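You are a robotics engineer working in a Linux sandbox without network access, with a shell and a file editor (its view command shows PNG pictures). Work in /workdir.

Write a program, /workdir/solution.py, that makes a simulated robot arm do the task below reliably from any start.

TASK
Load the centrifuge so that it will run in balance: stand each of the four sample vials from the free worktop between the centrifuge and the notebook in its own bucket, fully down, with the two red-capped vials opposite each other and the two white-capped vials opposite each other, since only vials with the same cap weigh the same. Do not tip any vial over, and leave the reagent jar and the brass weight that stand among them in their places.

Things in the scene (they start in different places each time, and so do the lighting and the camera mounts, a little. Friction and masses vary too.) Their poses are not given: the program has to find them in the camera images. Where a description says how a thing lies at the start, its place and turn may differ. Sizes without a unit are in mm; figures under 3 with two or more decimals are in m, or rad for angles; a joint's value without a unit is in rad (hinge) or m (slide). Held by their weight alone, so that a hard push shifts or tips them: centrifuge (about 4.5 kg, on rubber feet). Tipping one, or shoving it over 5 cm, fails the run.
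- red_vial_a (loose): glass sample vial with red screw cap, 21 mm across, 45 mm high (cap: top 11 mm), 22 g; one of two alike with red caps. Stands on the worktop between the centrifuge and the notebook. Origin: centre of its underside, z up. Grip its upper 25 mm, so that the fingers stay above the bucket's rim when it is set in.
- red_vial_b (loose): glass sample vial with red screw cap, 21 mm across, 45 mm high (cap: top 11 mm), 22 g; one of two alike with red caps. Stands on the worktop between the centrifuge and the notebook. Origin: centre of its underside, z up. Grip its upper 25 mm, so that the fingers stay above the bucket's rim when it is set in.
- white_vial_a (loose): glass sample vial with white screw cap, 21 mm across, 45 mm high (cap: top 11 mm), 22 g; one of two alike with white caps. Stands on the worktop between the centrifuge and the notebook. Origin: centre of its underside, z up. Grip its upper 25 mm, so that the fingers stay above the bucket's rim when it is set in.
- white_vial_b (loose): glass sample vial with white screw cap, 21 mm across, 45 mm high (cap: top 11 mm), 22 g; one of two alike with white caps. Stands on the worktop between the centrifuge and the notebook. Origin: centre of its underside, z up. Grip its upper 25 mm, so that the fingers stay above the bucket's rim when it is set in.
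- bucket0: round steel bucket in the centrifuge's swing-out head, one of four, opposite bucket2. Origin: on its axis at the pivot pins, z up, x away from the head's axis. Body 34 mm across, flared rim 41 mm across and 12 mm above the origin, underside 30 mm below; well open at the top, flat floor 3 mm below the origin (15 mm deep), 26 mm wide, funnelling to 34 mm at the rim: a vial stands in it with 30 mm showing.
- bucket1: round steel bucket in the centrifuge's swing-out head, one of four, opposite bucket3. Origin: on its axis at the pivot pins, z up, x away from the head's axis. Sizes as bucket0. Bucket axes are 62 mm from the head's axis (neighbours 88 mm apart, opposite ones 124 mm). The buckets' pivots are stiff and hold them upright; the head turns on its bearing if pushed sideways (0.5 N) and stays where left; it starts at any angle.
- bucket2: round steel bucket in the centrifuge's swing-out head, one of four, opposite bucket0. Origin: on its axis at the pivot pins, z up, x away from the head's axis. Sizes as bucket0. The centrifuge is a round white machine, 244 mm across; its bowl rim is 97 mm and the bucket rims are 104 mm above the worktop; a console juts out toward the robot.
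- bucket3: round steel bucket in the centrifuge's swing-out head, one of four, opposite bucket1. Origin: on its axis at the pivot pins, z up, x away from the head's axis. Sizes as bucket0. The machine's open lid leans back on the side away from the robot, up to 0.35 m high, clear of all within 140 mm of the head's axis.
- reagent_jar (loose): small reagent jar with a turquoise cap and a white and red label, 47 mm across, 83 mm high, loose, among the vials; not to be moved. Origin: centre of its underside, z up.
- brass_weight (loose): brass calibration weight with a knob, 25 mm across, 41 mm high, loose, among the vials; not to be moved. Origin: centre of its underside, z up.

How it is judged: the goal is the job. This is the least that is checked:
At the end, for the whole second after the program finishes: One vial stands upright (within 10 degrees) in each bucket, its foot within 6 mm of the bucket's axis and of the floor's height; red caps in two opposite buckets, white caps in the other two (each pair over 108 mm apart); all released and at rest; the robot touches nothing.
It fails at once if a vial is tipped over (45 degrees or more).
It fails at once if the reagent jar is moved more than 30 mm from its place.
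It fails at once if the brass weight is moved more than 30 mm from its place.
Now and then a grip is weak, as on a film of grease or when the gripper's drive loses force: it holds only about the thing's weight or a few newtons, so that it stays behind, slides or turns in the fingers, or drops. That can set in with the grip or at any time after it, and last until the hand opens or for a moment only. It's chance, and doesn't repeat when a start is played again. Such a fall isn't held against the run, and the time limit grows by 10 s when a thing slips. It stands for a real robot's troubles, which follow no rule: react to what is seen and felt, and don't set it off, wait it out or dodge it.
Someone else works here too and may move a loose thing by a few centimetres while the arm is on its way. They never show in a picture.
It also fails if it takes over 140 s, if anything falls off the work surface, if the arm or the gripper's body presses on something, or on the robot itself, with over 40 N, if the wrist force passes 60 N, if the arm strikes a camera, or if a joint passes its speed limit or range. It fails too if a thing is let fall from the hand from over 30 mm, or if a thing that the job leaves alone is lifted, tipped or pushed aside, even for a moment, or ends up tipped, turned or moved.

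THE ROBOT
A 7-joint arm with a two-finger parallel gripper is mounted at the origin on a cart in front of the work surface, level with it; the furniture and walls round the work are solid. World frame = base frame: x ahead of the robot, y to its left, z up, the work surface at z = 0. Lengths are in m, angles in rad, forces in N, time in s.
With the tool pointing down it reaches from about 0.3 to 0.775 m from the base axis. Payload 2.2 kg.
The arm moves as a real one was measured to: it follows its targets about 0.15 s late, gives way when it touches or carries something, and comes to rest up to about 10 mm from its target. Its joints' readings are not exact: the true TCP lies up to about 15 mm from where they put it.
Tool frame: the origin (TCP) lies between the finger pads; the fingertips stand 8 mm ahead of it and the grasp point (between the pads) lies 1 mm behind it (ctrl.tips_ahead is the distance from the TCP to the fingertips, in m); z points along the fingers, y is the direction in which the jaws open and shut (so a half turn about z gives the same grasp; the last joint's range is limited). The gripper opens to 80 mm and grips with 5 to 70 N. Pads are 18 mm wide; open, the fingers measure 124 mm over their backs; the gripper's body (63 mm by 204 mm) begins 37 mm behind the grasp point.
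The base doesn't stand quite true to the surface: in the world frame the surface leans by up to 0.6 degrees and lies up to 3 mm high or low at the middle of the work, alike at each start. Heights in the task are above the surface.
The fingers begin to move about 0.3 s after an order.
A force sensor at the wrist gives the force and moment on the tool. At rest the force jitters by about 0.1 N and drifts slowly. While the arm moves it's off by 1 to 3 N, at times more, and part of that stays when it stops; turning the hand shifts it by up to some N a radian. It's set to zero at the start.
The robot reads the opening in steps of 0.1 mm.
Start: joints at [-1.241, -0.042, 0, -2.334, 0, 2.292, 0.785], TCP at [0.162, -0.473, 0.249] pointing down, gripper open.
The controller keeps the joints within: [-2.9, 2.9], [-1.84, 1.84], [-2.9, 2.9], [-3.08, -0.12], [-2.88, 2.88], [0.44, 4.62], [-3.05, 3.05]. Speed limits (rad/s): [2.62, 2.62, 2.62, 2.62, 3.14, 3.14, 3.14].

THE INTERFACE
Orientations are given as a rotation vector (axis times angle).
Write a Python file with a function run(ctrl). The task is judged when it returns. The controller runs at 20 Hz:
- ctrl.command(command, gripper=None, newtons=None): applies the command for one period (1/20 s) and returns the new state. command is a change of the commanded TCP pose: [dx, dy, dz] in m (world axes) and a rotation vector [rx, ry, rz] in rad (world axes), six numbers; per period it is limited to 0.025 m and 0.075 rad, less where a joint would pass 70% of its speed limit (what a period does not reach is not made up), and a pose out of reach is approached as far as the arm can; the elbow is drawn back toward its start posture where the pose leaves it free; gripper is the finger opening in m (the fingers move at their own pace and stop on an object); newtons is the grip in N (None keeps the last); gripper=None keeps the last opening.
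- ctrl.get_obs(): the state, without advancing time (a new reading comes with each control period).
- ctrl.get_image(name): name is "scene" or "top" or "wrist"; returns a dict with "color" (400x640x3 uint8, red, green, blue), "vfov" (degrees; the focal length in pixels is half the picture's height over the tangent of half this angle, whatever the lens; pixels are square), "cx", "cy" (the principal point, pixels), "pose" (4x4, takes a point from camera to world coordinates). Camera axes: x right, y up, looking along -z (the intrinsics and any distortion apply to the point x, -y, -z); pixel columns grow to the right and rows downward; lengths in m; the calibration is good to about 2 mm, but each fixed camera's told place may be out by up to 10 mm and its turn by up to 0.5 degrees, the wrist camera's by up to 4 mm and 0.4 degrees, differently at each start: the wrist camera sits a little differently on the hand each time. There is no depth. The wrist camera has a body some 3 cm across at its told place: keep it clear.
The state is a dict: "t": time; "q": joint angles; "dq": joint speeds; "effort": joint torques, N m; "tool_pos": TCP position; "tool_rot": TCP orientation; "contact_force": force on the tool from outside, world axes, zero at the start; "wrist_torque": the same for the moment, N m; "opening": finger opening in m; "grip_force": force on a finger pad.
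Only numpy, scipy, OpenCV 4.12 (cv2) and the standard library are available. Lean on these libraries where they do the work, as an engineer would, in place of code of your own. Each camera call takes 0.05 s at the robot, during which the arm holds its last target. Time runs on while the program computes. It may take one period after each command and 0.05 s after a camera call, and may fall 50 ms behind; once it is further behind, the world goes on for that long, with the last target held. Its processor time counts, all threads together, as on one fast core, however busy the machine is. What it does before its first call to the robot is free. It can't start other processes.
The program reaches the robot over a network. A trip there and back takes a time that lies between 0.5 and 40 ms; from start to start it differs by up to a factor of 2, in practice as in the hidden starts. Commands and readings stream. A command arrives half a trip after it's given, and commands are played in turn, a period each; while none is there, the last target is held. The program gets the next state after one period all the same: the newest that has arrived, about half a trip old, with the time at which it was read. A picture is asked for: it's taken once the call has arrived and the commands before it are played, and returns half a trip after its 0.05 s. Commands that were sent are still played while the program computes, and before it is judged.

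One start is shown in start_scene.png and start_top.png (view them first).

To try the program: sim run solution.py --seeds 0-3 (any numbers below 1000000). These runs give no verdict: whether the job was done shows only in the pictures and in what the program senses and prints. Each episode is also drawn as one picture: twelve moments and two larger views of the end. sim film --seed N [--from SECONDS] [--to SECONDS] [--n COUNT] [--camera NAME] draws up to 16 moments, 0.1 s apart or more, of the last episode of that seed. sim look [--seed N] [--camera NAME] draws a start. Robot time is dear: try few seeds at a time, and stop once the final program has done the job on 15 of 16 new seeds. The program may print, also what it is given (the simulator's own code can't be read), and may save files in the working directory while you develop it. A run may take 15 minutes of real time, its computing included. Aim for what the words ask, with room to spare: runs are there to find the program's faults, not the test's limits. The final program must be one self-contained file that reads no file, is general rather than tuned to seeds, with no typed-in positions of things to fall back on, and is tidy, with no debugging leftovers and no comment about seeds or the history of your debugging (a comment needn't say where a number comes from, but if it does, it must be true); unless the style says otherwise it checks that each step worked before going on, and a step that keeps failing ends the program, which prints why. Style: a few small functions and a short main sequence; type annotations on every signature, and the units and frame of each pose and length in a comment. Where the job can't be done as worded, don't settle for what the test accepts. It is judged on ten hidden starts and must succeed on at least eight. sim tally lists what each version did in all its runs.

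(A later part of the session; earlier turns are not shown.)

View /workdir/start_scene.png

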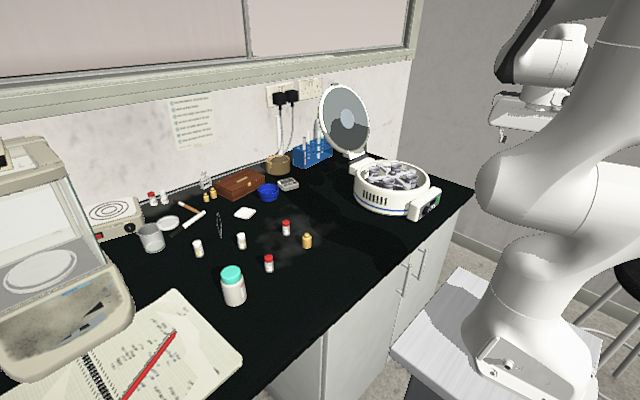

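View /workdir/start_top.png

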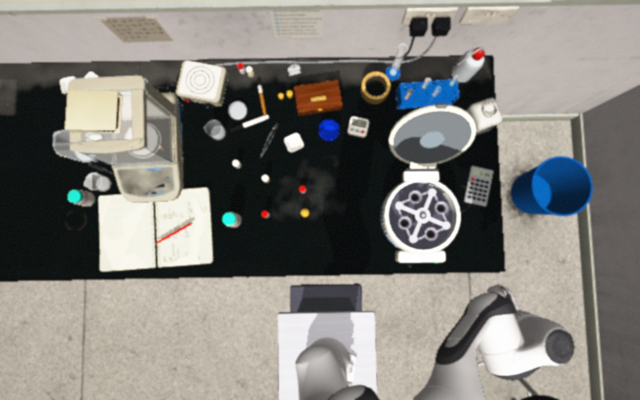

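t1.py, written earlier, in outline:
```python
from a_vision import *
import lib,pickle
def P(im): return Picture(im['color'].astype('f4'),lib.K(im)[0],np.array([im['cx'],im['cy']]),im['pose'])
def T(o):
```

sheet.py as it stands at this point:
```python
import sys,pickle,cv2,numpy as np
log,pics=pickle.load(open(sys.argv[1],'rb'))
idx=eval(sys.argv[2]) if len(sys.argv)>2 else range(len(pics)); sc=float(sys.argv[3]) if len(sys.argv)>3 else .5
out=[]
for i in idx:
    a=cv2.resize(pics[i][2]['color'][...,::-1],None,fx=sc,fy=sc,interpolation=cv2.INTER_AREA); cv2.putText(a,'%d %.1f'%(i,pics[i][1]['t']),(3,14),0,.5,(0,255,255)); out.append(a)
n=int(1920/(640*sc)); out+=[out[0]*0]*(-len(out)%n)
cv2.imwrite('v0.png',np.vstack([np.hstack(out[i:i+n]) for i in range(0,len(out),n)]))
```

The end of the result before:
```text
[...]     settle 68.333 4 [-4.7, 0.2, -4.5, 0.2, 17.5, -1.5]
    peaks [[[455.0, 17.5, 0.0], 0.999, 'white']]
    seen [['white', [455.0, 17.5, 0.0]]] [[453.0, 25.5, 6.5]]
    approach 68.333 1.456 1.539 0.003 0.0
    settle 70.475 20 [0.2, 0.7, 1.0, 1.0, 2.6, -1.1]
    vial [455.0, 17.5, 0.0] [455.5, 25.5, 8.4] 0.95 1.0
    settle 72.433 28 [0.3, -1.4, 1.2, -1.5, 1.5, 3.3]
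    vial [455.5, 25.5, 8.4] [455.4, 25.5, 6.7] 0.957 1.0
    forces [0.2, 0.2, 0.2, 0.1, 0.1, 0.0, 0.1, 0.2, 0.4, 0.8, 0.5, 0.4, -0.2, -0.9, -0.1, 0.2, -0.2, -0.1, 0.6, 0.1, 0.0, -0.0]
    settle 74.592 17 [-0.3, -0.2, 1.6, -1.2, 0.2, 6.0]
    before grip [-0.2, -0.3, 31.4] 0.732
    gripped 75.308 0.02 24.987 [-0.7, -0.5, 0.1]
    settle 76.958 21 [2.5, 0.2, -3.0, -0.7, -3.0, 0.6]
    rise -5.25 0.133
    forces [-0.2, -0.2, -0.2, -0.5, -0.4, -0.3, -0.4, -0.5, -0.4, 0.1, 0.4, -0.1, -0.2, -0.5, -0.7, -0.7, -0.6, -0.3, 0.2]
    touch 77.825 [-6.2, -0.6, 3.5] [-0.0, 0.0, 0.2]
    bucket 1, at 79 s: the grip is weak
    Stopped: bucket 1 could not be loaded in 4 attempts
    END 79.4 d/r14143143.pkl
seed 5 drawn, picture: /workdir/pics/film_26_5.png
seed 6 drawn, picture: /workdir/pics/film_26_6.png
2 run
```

```bash
cd /workdir; cat > t6.py <<'E'
from t1 import *
out=[]
for f,idx in (('d/r14143143.pkl',(14,15,16)),('d/r14105271.pkl',(14,15,16,25,26,27,28,29))):
    log_,pics=pickle.load(open(f,'rb'))
    for i in idx: out.append(cv2.resize(pics[i][2]['color'][220:400,230:350,::-1],None,fx=2.5,fy=2.5,interpolation=cv2.INTER_CUBIC))
out.append(out[0]*0)
cv2.imwrite('v0.png',np.vstack([np.hstack(out[:6]),np.hstack(out[6:])]))
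def fk(q):
    a=[0,0,0,.0825,-.0825,0,.088];d=[.333,0,.316,0,.384,0,0];al=np.pi/2*np.array([0,-1,1,1,-1,1,1])
    M=np.eye(4);Z=[];O=[]
    for i in range(7):
        X=np.eye(4);X[:3,:3]=Rotation.from_euler('XZ',[al[i],q[i]]).as_matrix();X[:3,3]=[a[i],-np.sin(al[i])*d[i],np.cos(al[i])*d[i]];M=M@X;Z.append(M[:3,2]);O.append(M[:3,3])
    p=M[:3,3]+M[:3,2]*.2104
    return p,np.vstack([np.cross(Z,p-np.array(O)).T,np.array(Z).T])
log_,pics=pickle.load(open('d/probe0.pkl','rb'))
print([(fk(o['q'])[0]-o['tool_pos']).round(4) for _,_,o in log_[::150]])
E=[];V=[]
for i,(p,r,o) in enumerate(log_):
    J=fk(o['q'])[1]; e=np.r_[p-o['tool_pos'],(Rotation.from_rotvec(r)*Rotation.from_rotvec(o['tool_rot']).inv()).as_rotvec()]
    dq=np.insert(np.linalg.solve(np.delete(J,2,1),e),2,0);E.append(dq);V.append(o['dq'])
    if i>1 and np.allclose(p,log_[i-7][0]) and (i+1==len(log_) or not np.allclose(p,log_[i+1][0])): print(round(o['t'],1),(dq*1e3).round(1),((o['q']-log_[i-14][2]['q'])*1e3).round(0))
E=np.array(E);V=np.array(V)
for j in range(7):
    m=np.abs(V[:,j])>.02; A=np.c_[V[m,j],np.sign(V[m,j]),np.gradient(V[:,j])[m]*20]; print(j,np.linalg.lstsq(A,E[m,j],rcond=None)[0].round(4))
E
python3 t6.py
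```

View /workdir/v0.png

```text
[array([ 0.    , -0.    ,  0.0008]), array([ 0.    , -0.    ,  0.0008]), array([0.    , 0.    , 0.0008]), array([0.    , 0.    , 0.0008]), array([0.    , 0.    , 0.0008])]
1.7 [ -4.4   5.6   0.   11.4  22.7 -24.  -26.9] [ 15. -18.  -1.   6.   0. -29.  -7.]
4.3 [ -1.7   7.7   0.    4.4  13.3  15.6 -21.9] [ 15.   3. -10.   0.  -0.   4. -26.]
8.1 [ -0.5   2.8   0.   -6.9  -6.4  27.8 -12.8] [  3.   1.  -3.  -0.   0.   2. -23.]
13.3 [ -0.8  -4.    0.   -4.4  -9.   18.6 -10.4] [ 1.  0. -1.  0. -0. -0. -0.]
14.5 [ -0.8   1.6   0.    5.4  -3.2 -13.5 -14.6] [  0. -51.  -0.   6.  -0. -71.   0.]
21.4 [  3.   12.8   0.   21.3 -17.1 -29.   21.2] [ 43.   2. -42.   0.  -9.  -0.  31.]
23.3 [  0.8   4.2   0.    4.1   4.4  12.2 -17.9] [-10.  33.  -1.  24.   0.  10. -17.]
24.6 [ -0.2  -1.4   0.   -0.5  12.8  12.  -23.8] [-8. 46.  8.  8. -0. 46.  0.]
25.9 [  0.2   4.9   0.    3.5  14.1  15.8 -24.7] [-5. 29.  5.  4.  0. 31. -0.]
26.8 [  0.2   8.7   0.    7.5  10.6  12.8 -18.3] [-0.  0.  4.  3. -0. -0. -0.]
27.7 [  0.3  12.6   0.   11.3   7.7   9.8 -12.4] [-0.  0.  3.  3.  0. -0.  0.]
28.6 [ 0.5 14.6  0.  13.8  5.2  6.8 -6.7] [ 0.  2.  3.  4.  0.  0. -0.]
29.5 [  0.3  10.4   0.    6.9   5.1   9.8 -10.5] [-4.  0.  0. -0.  0. -0.  0.]
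30.4 [  0.1   6.2   0.    0.3   4.9  12.8 -14.3] [-4.  0.  0. -0. -0. -0.  0.]
31.3 [ -0.2   2.2   0.   -3.4   4.6  15.8 -18. ] [-4.  0.  0. -3. -0.  0.  0.]
33.1 [  1.5  13.1   0.   26.5 -25.3 -31.3  26.9] [ 11.  34.  -3.  56.  -1. -35.  14.]
34.3 [  2.5   6.    0.    8.  -25.7   8.2  26.9] [ 5. 40. -5. 24. -0. 25. -0.]
0 [ 0.2444 -0.0088  0.0252]
1 [0.1612 0.0105 0.019 ]
2 [0. 0. 0.]
3 [0.2166 0.0032 0.0094]
4 [-0.0739  0.0253  0.0082]
5 [0.1501 0.0233 0.0132]
6 [0.1943 0.0194 0.0133]
```

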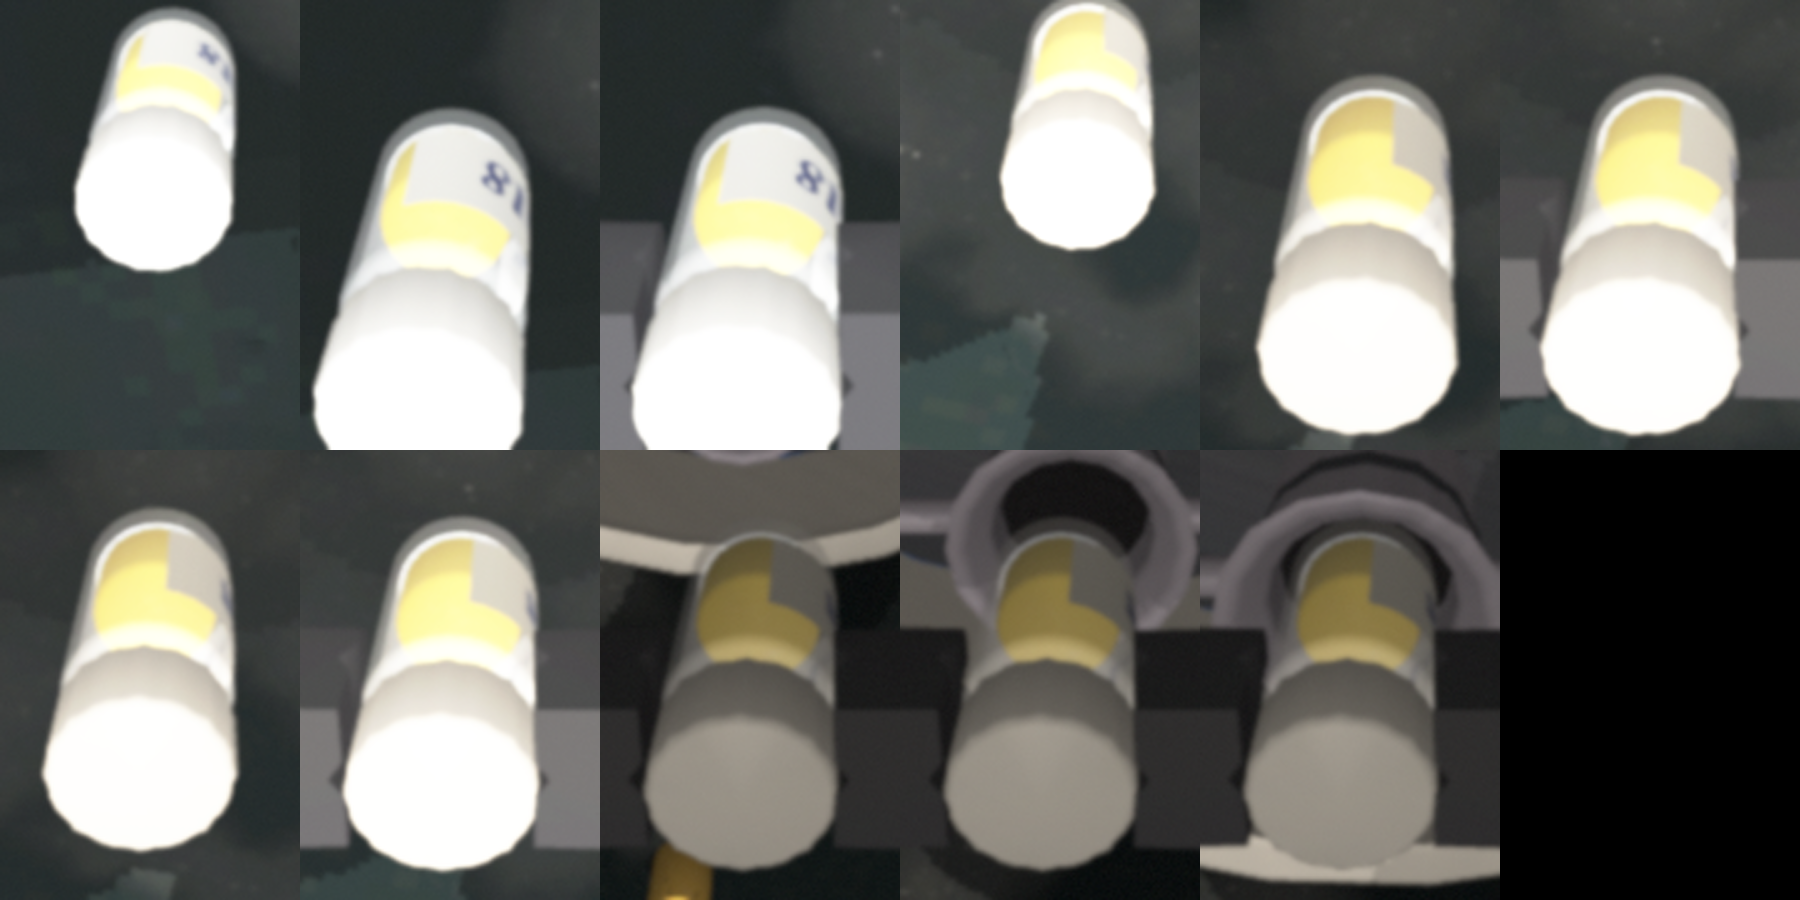

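```bash
cd /workdir; sim film --seed 6 --from 5 --to 20 --n 16 --camera top; python3 -c "
import pickle,numpy as np
log,pics=pickle.load(open('d/r14143143.pkl','rb'))
for o in log:
  if o['t']<24 and np.linalg.norm(o['contact_force'])>3.0: print(round(o['t'],2),o['tool_pos'].round(3),o['contact_force'].round(1))
"; python3 sheet.py d/r14143143.pkl "range(2,11)" 1
```

View /workdir/v0.png

```text
picture: /workdir/pics/part_0_6.png
0.78 [ 0.173 -0.459  0.233] [-2.9 -1.6  2.1]
1.23 [ 0.275 -0.39   0.215] [ 3.6 -0.2 -0.2]
5.54 [ 0.582 -0.039  0.225] [-1.3 -0.9  3.1]
5.69 [ 0.614 -0.036  0.229] [-2.   1.   2.3]
7.25 [ 0.662 -0.044  0.168] [-8.1  1.6  4.8]
7.3 [ 0.662 -0.044  0.155] [-3.6  1.   4.8]
7.35 [ 0.661 -0.044  0.142] [-8.1  3.2  5.6]
7.4 [ 0.661 -0.044  0.13 ] [-5.9  4.2  4. ]
7.5 [ 0.662 -0.045  0.109] [-2.9  0.6 -1.4]
7.55 [ 0.662 -0.045  0.101] [-3.4  0.4 -1.7]
7.6 [ 0.662 -0.045  0.096] [-3.6  1.  -1.1]
7.65 [ 0.663 -0.045  0.094] [-3.7  1.6 -0.7]
7.7 [ 0.663 -0.045  0.094] [-3.9  1.7 -0.7]
7.75 [ 0.663 -0.045  0.094] [-4.9  1.9 -0.4]
7.8 [ 0.664 -0.045  0.094] [-5.1  1.9 -0.3]
7.85 [ 0.664 -0.045  0.094] [-5.2  2.1 -0.4]
7.9 [ 0.664 -0.044  0.094] [-5.6  2.3 -0.7]
7.95 [ 0.665 -0.044  0.094] [-6.6  2.8 -1.1]
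8.0 [ 0.665 -0.044  0.095] [-7.8  3.5 -1.6]
8.05 [ 0.666 -0.044  0.095] [-8.1  3.7 -1.9]
8.1 [ 0.667 -0.043  0.095] [-8.   3.5 -1.8]
8.15 [ 0.668 -0.043  0.096] [-7.6  4.2 -1.3]
8.2 [ 0.669 -0.043  0.096] [-6.9  4.  -1.9]
8.25 [ 0.67  -0.044  0.096] [-6.1  4.7 -2.9]
8.3 [ 0.671 -0.044  0.096] [-6.6  4.3 -2.6]
8.35 [ 0.672 -0.045  0.096] [-6.4  4.4 -1.6]
8.4 [ 0.672 -0.045  0.096] [-6.3  5.  -1.8]
8.45 [ 0.673 -0.045  0.096] [-6.2  5.  -1.5]
8.5 [ 0.673 -0.046  0.096] [-6.2  5.  -1.5]
8.55 [ 0.673 -0.046  0.096] [-6.3  4.9 -1.2]
8.66 [ 0.673 -0.046  0.096] [-6.2  4.8 -0.7]
8.71 [ 0.673 -0.046  0.096] [-6.   4.9 -0.4]
8.76 [ 0.673 -0.046  0.095] [-6.   4.6  0.1]
8.81 [ 0.673 -0.046  0.095] [-6.5  4.3  1.4]
8.86 [ 0.674 -0.046  0.095] [-6.2  3.9  2.7]
8.91 [ 0.674 -0.046  0.093] [-3.1  1.8  1.6]
16.1 [ 0.561 -0.044  0.222] [-3.5  0.   1.2]
16.3 [ 0.547 -0.05   0.224] [-2.  -2.3 -0.2]
23.18 [ 0.577 -0.11   0.13 ] [-1.1  0.2  3.5]
23.28 [ 0.578 -0.11   0.13 ] [-0.4 -0.1  3.6]
23.33 [ 0.578 -0.11   0.13 ] [-0.4 -0.   3.9]
23.38 [ 0.578 -0.11   0.13 ] [-0.6 -0.1  4.6]
23.43 [ 0.578 -0.11   0.13 ] [-0.6 -0.   4.2]
23.48 [ 0.578 -0.11   0.13 ] [-0.4  0.1  4.1]
23.53 [ 0.578 -0.11   0.13 ] [-0.5 -0.1  4.1]
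23.65 [ 0.578 -0.11   0.13 ] [-0.5 -0.2  3.2]
23.7 [ 0.578 -0.11   0.13 ] [-0.4 -0.1  3.2]
23.75 [ 0.578 -0.11   0.13 ] [-0.4 -0.1  3.3]
23.8 [ 0.578 -0.11   0.13 ] [-0.4 -0.1  3.5]
23.85 [ 0.578 -0.11   0.13 ] [-0.4 -0.2  3.5]
23.9 [ 0.578 -0.11   0.13 ] [-0.4 -0.2  3.4]
```

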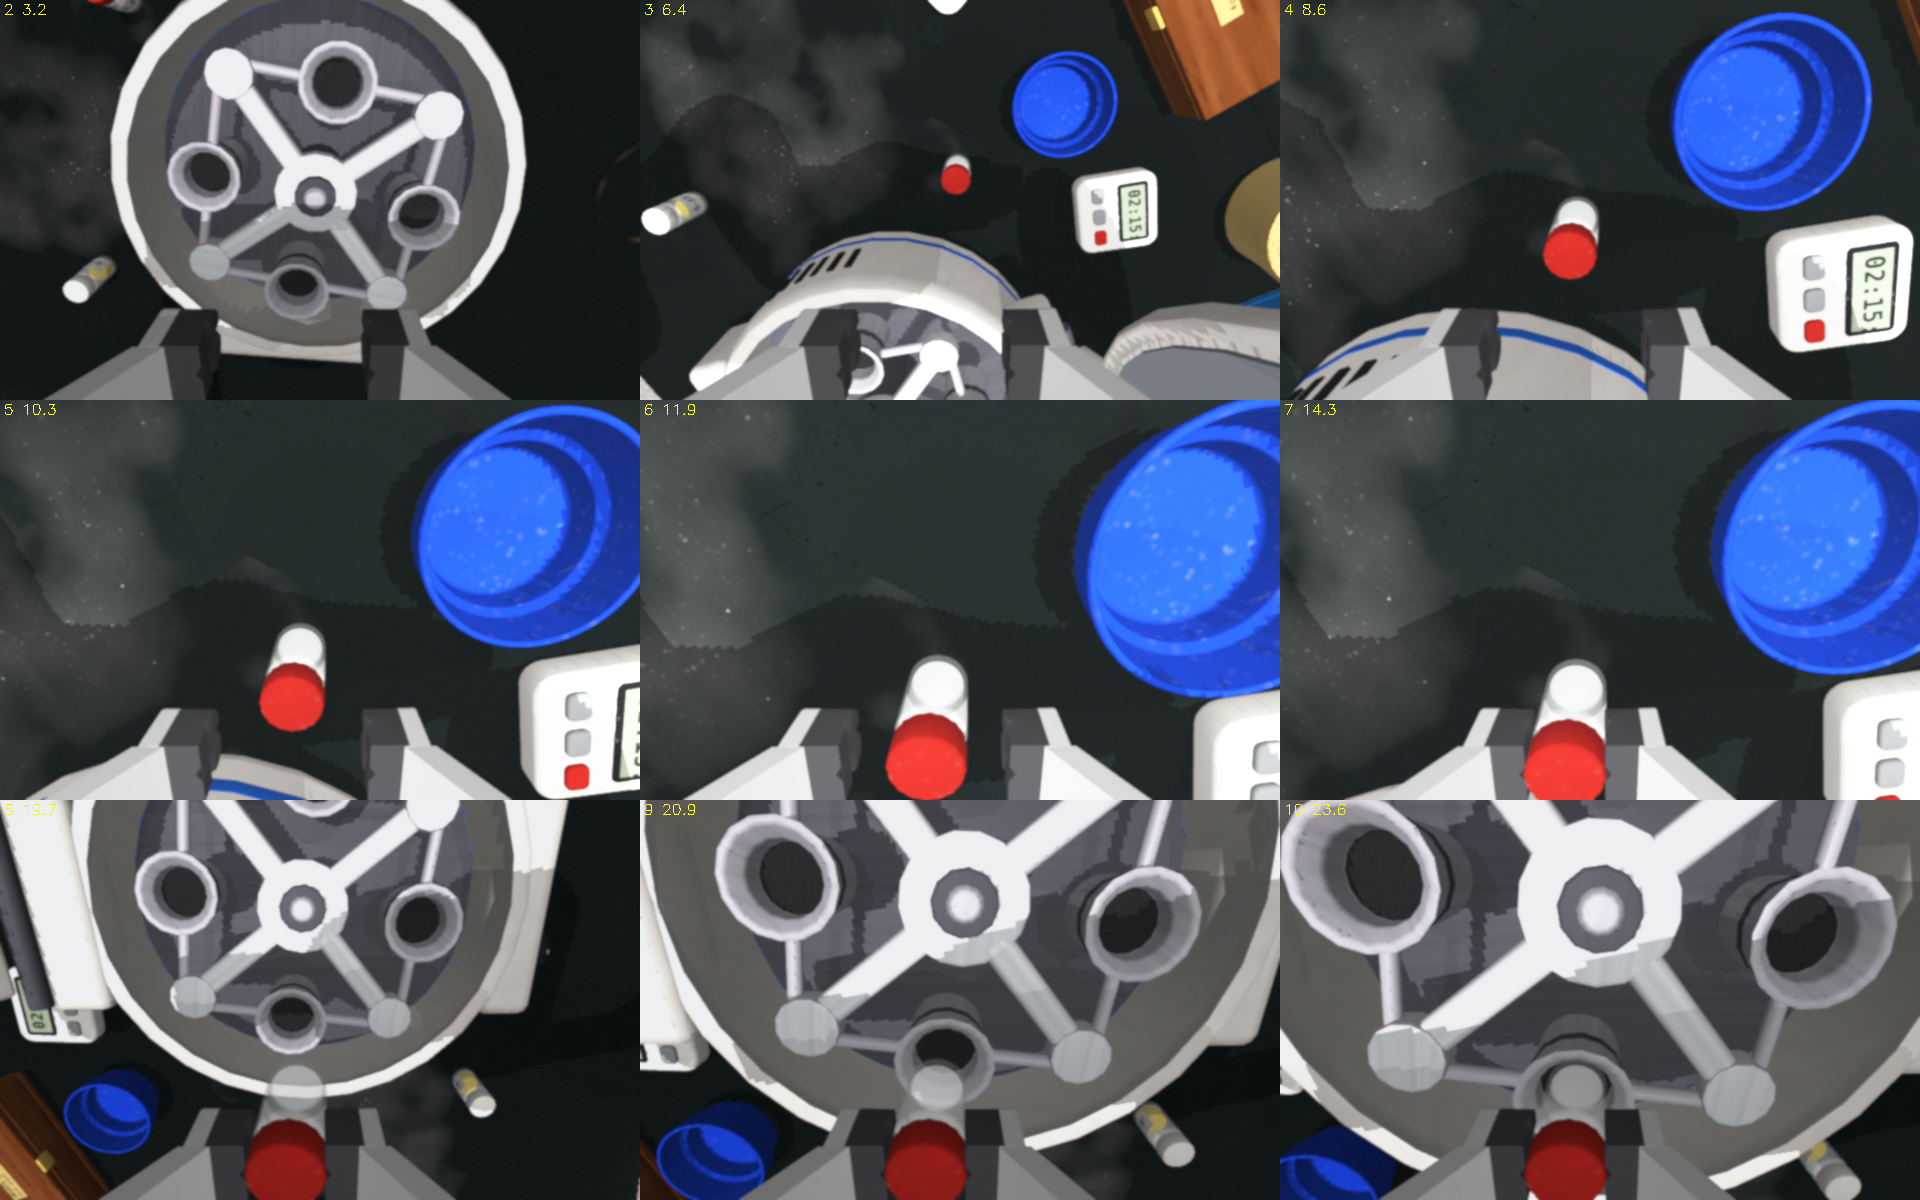

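View /workdir/pics/part_0_6.png

```bash
cd /workdir; cat > t7.py <<'E'
from t1 import *
S=lib.snaps(); out=[]
for k in (6,11,1,5):
    d=S[k][1]
    out.append(np.hstack([cv2.resize(d['scene']['color'][60:240,270:470,::-1],None,fx=2.5,fy=2.5,interpolation=cv2.INTER_CUBIC),cv2.resize(d['top']['color'][70:250,290:470,::-1],None,fx=2.5,fy=2.5,interpolation=cv2.INTER_CUBIC)]))
cv2.imwrite('v1.png',np.vstack([np.hstack(out[:2]),np.hstack(out[2:])]))
E
python3 t7.py
```

View /workdir/v1.png

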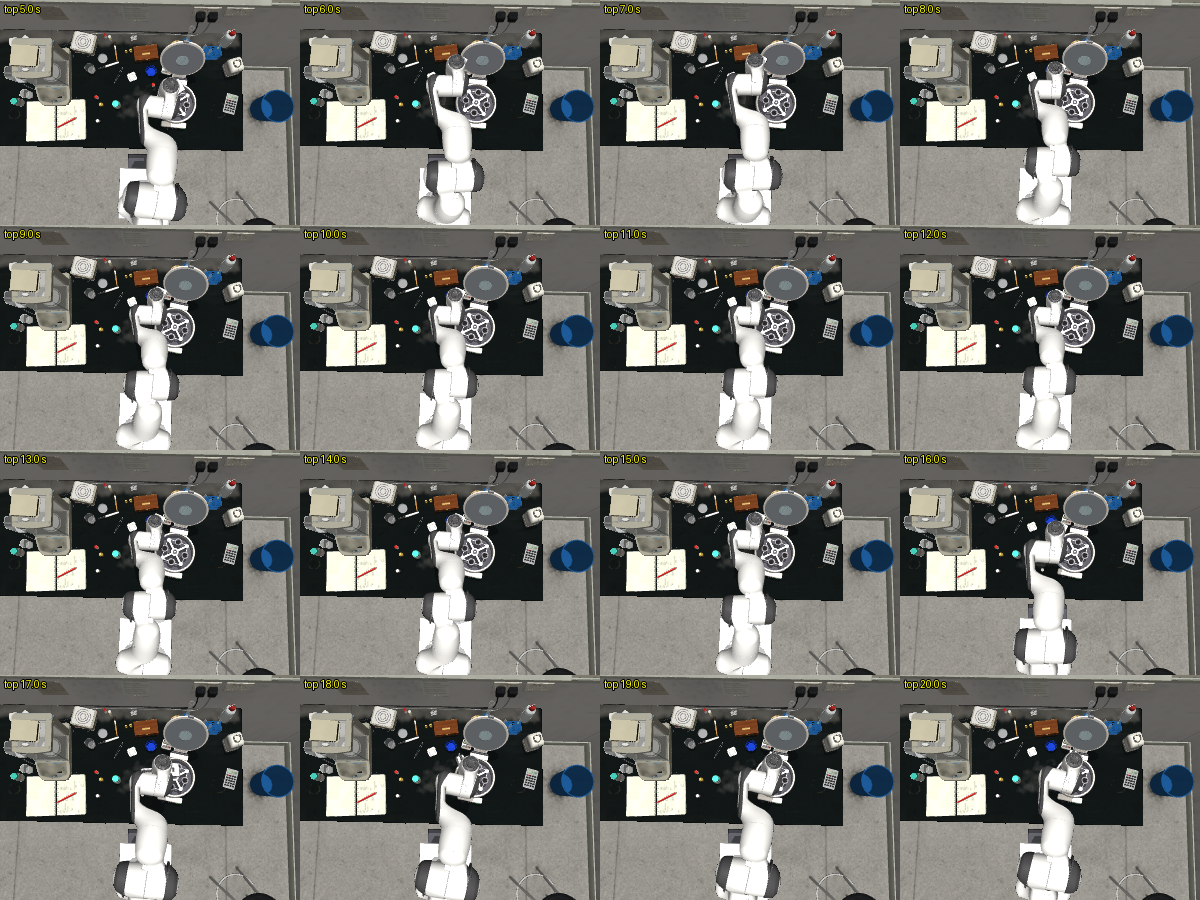

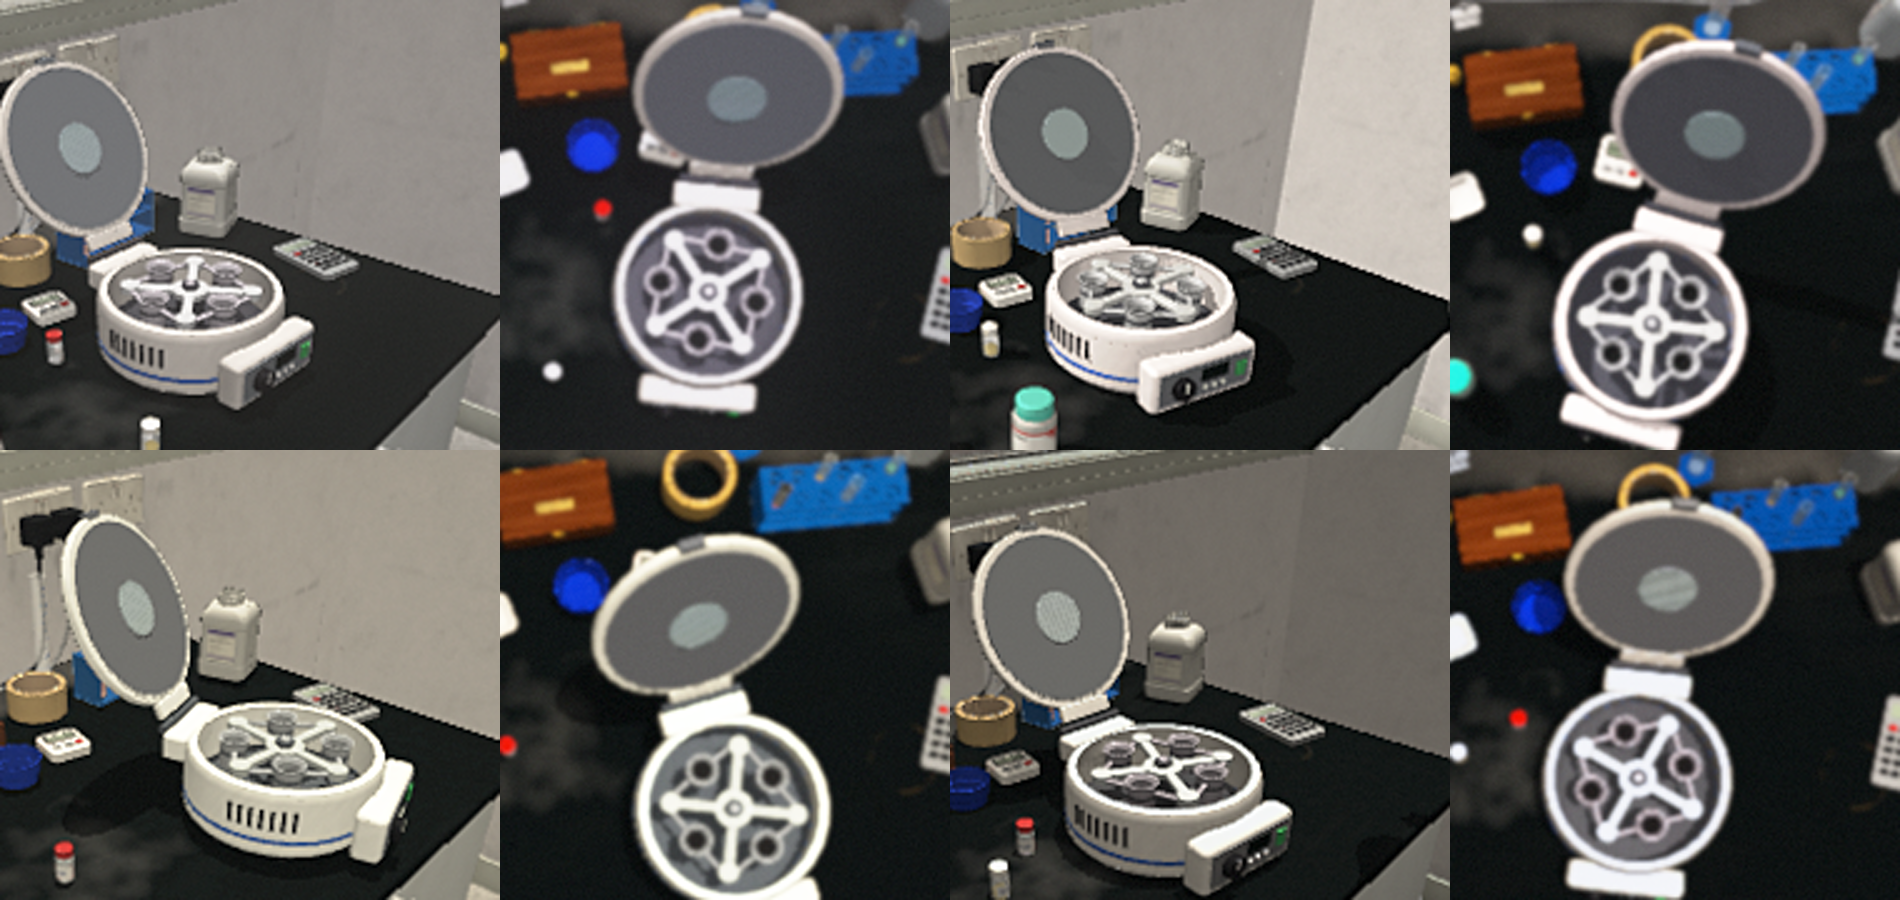

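```bash
cd /workdir; cat > t8.py <<'E'
from t1 import *
S=lib.snaps()
a=np.linspace(0,2*np.pi,60,endpoint=False)
def lid(h,yaw,g,R=None):
    d,z,lean,r=g; r=R or r; f=heading(yaw); s=heading(yaw+np.pi/2); u=np.sin(lean)*f+np.cos(lean)*UP
    o=np.cos(a)[:,None]*s+np.sin(a)[:,None]*u
    return np.r_[h[:2],0]+d*f+z*UP+r*o,o
res=[];out=[]
for k,(o,d) in enumerate(S[:12]):
    top,sc=P(d['top']),P(d['scene']); h=find_head_roughly(top)
    # inner boundary of the white lid rim (dark inside)
    C=[(y,dd,z,l,r) for y in np.arange(-.36,.37,.04) for dd in np.arange(.17,.24,.01) for z in np.arange(.21,.27,.01) for l in (.2,.3,.4,.5) for r in (.105,.11,.115)]
    pts=np.array([lid(h,c[0],c[1:])[0][::2] for c in C]); nr=np.array([-lid(h,c[0],c[1:])[1][::2] for c in C])
    s=sum(outline_scores(p,lambda g:(pts,nr),None,.007) for p in (top,sc)); c=C[s.argmax()]; print(k,np.round(c,3),s.max().round(2)); res.append(c)
    row=[]
    for p,im,box in ((top,d['top'],(70,290)),(sc,d['scene'],(60,270))):
        b=cv2.resize(im['color'][...,::-1],None,fx=2,fy=2)
        for R in (c[4],.125):
          for u in p.project(lid(h,c[0],c[1:],R)[0]): cv2.circle(b,tuple((u*2+.5).astype(int)),1,(0,0,255),-1)
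        row.append(b[2*box[0]:2*box[0]+300,2*box[1]:2*box[1]+400])
    out.append(np.hstack(row))
print(np.mean(res,0))
cv2.imwrite('v0.png',np.vstack([np.hstack(out[i:i+2]) for i in range(0,8,2)]))
E
python3 t8.py
```

View /workdir/v0.png

```text
0 [-0.32   0.21   0.23   0.5    0.105] 1.25
1 [0.24  0.21  0.23  0.5   0.105] 1.65
2 [-0.28   0.22   0.21   0.5    0.105] 1.25
3 [0.08  0.21  0.24  0.5   0.105] 1.07
4 [-0.24   0.21   0.24   0.5    0.105] 1.45
5 [-0.12   0.22   0.23   0.4    0.105] 1.28
6 [-0.04   0.21   0.24   0.5    0.105] 1.11
7 [-0.2   0.21  0.22  0.5   0.11] 1.34
8 [0.16  0.21  0.23  0.5   0.105] 1.11
9 [0.16  0.2   0.23  0.4   0.105] 1.0
10 [-0.24   0.21   0.23   0.5    0.105] 1.47
11 [-0.28  0.21  0.23  0.5   0.11] 1.64
[-0.09        0.21083333  0.23        0.48333333  0.10583333]
```

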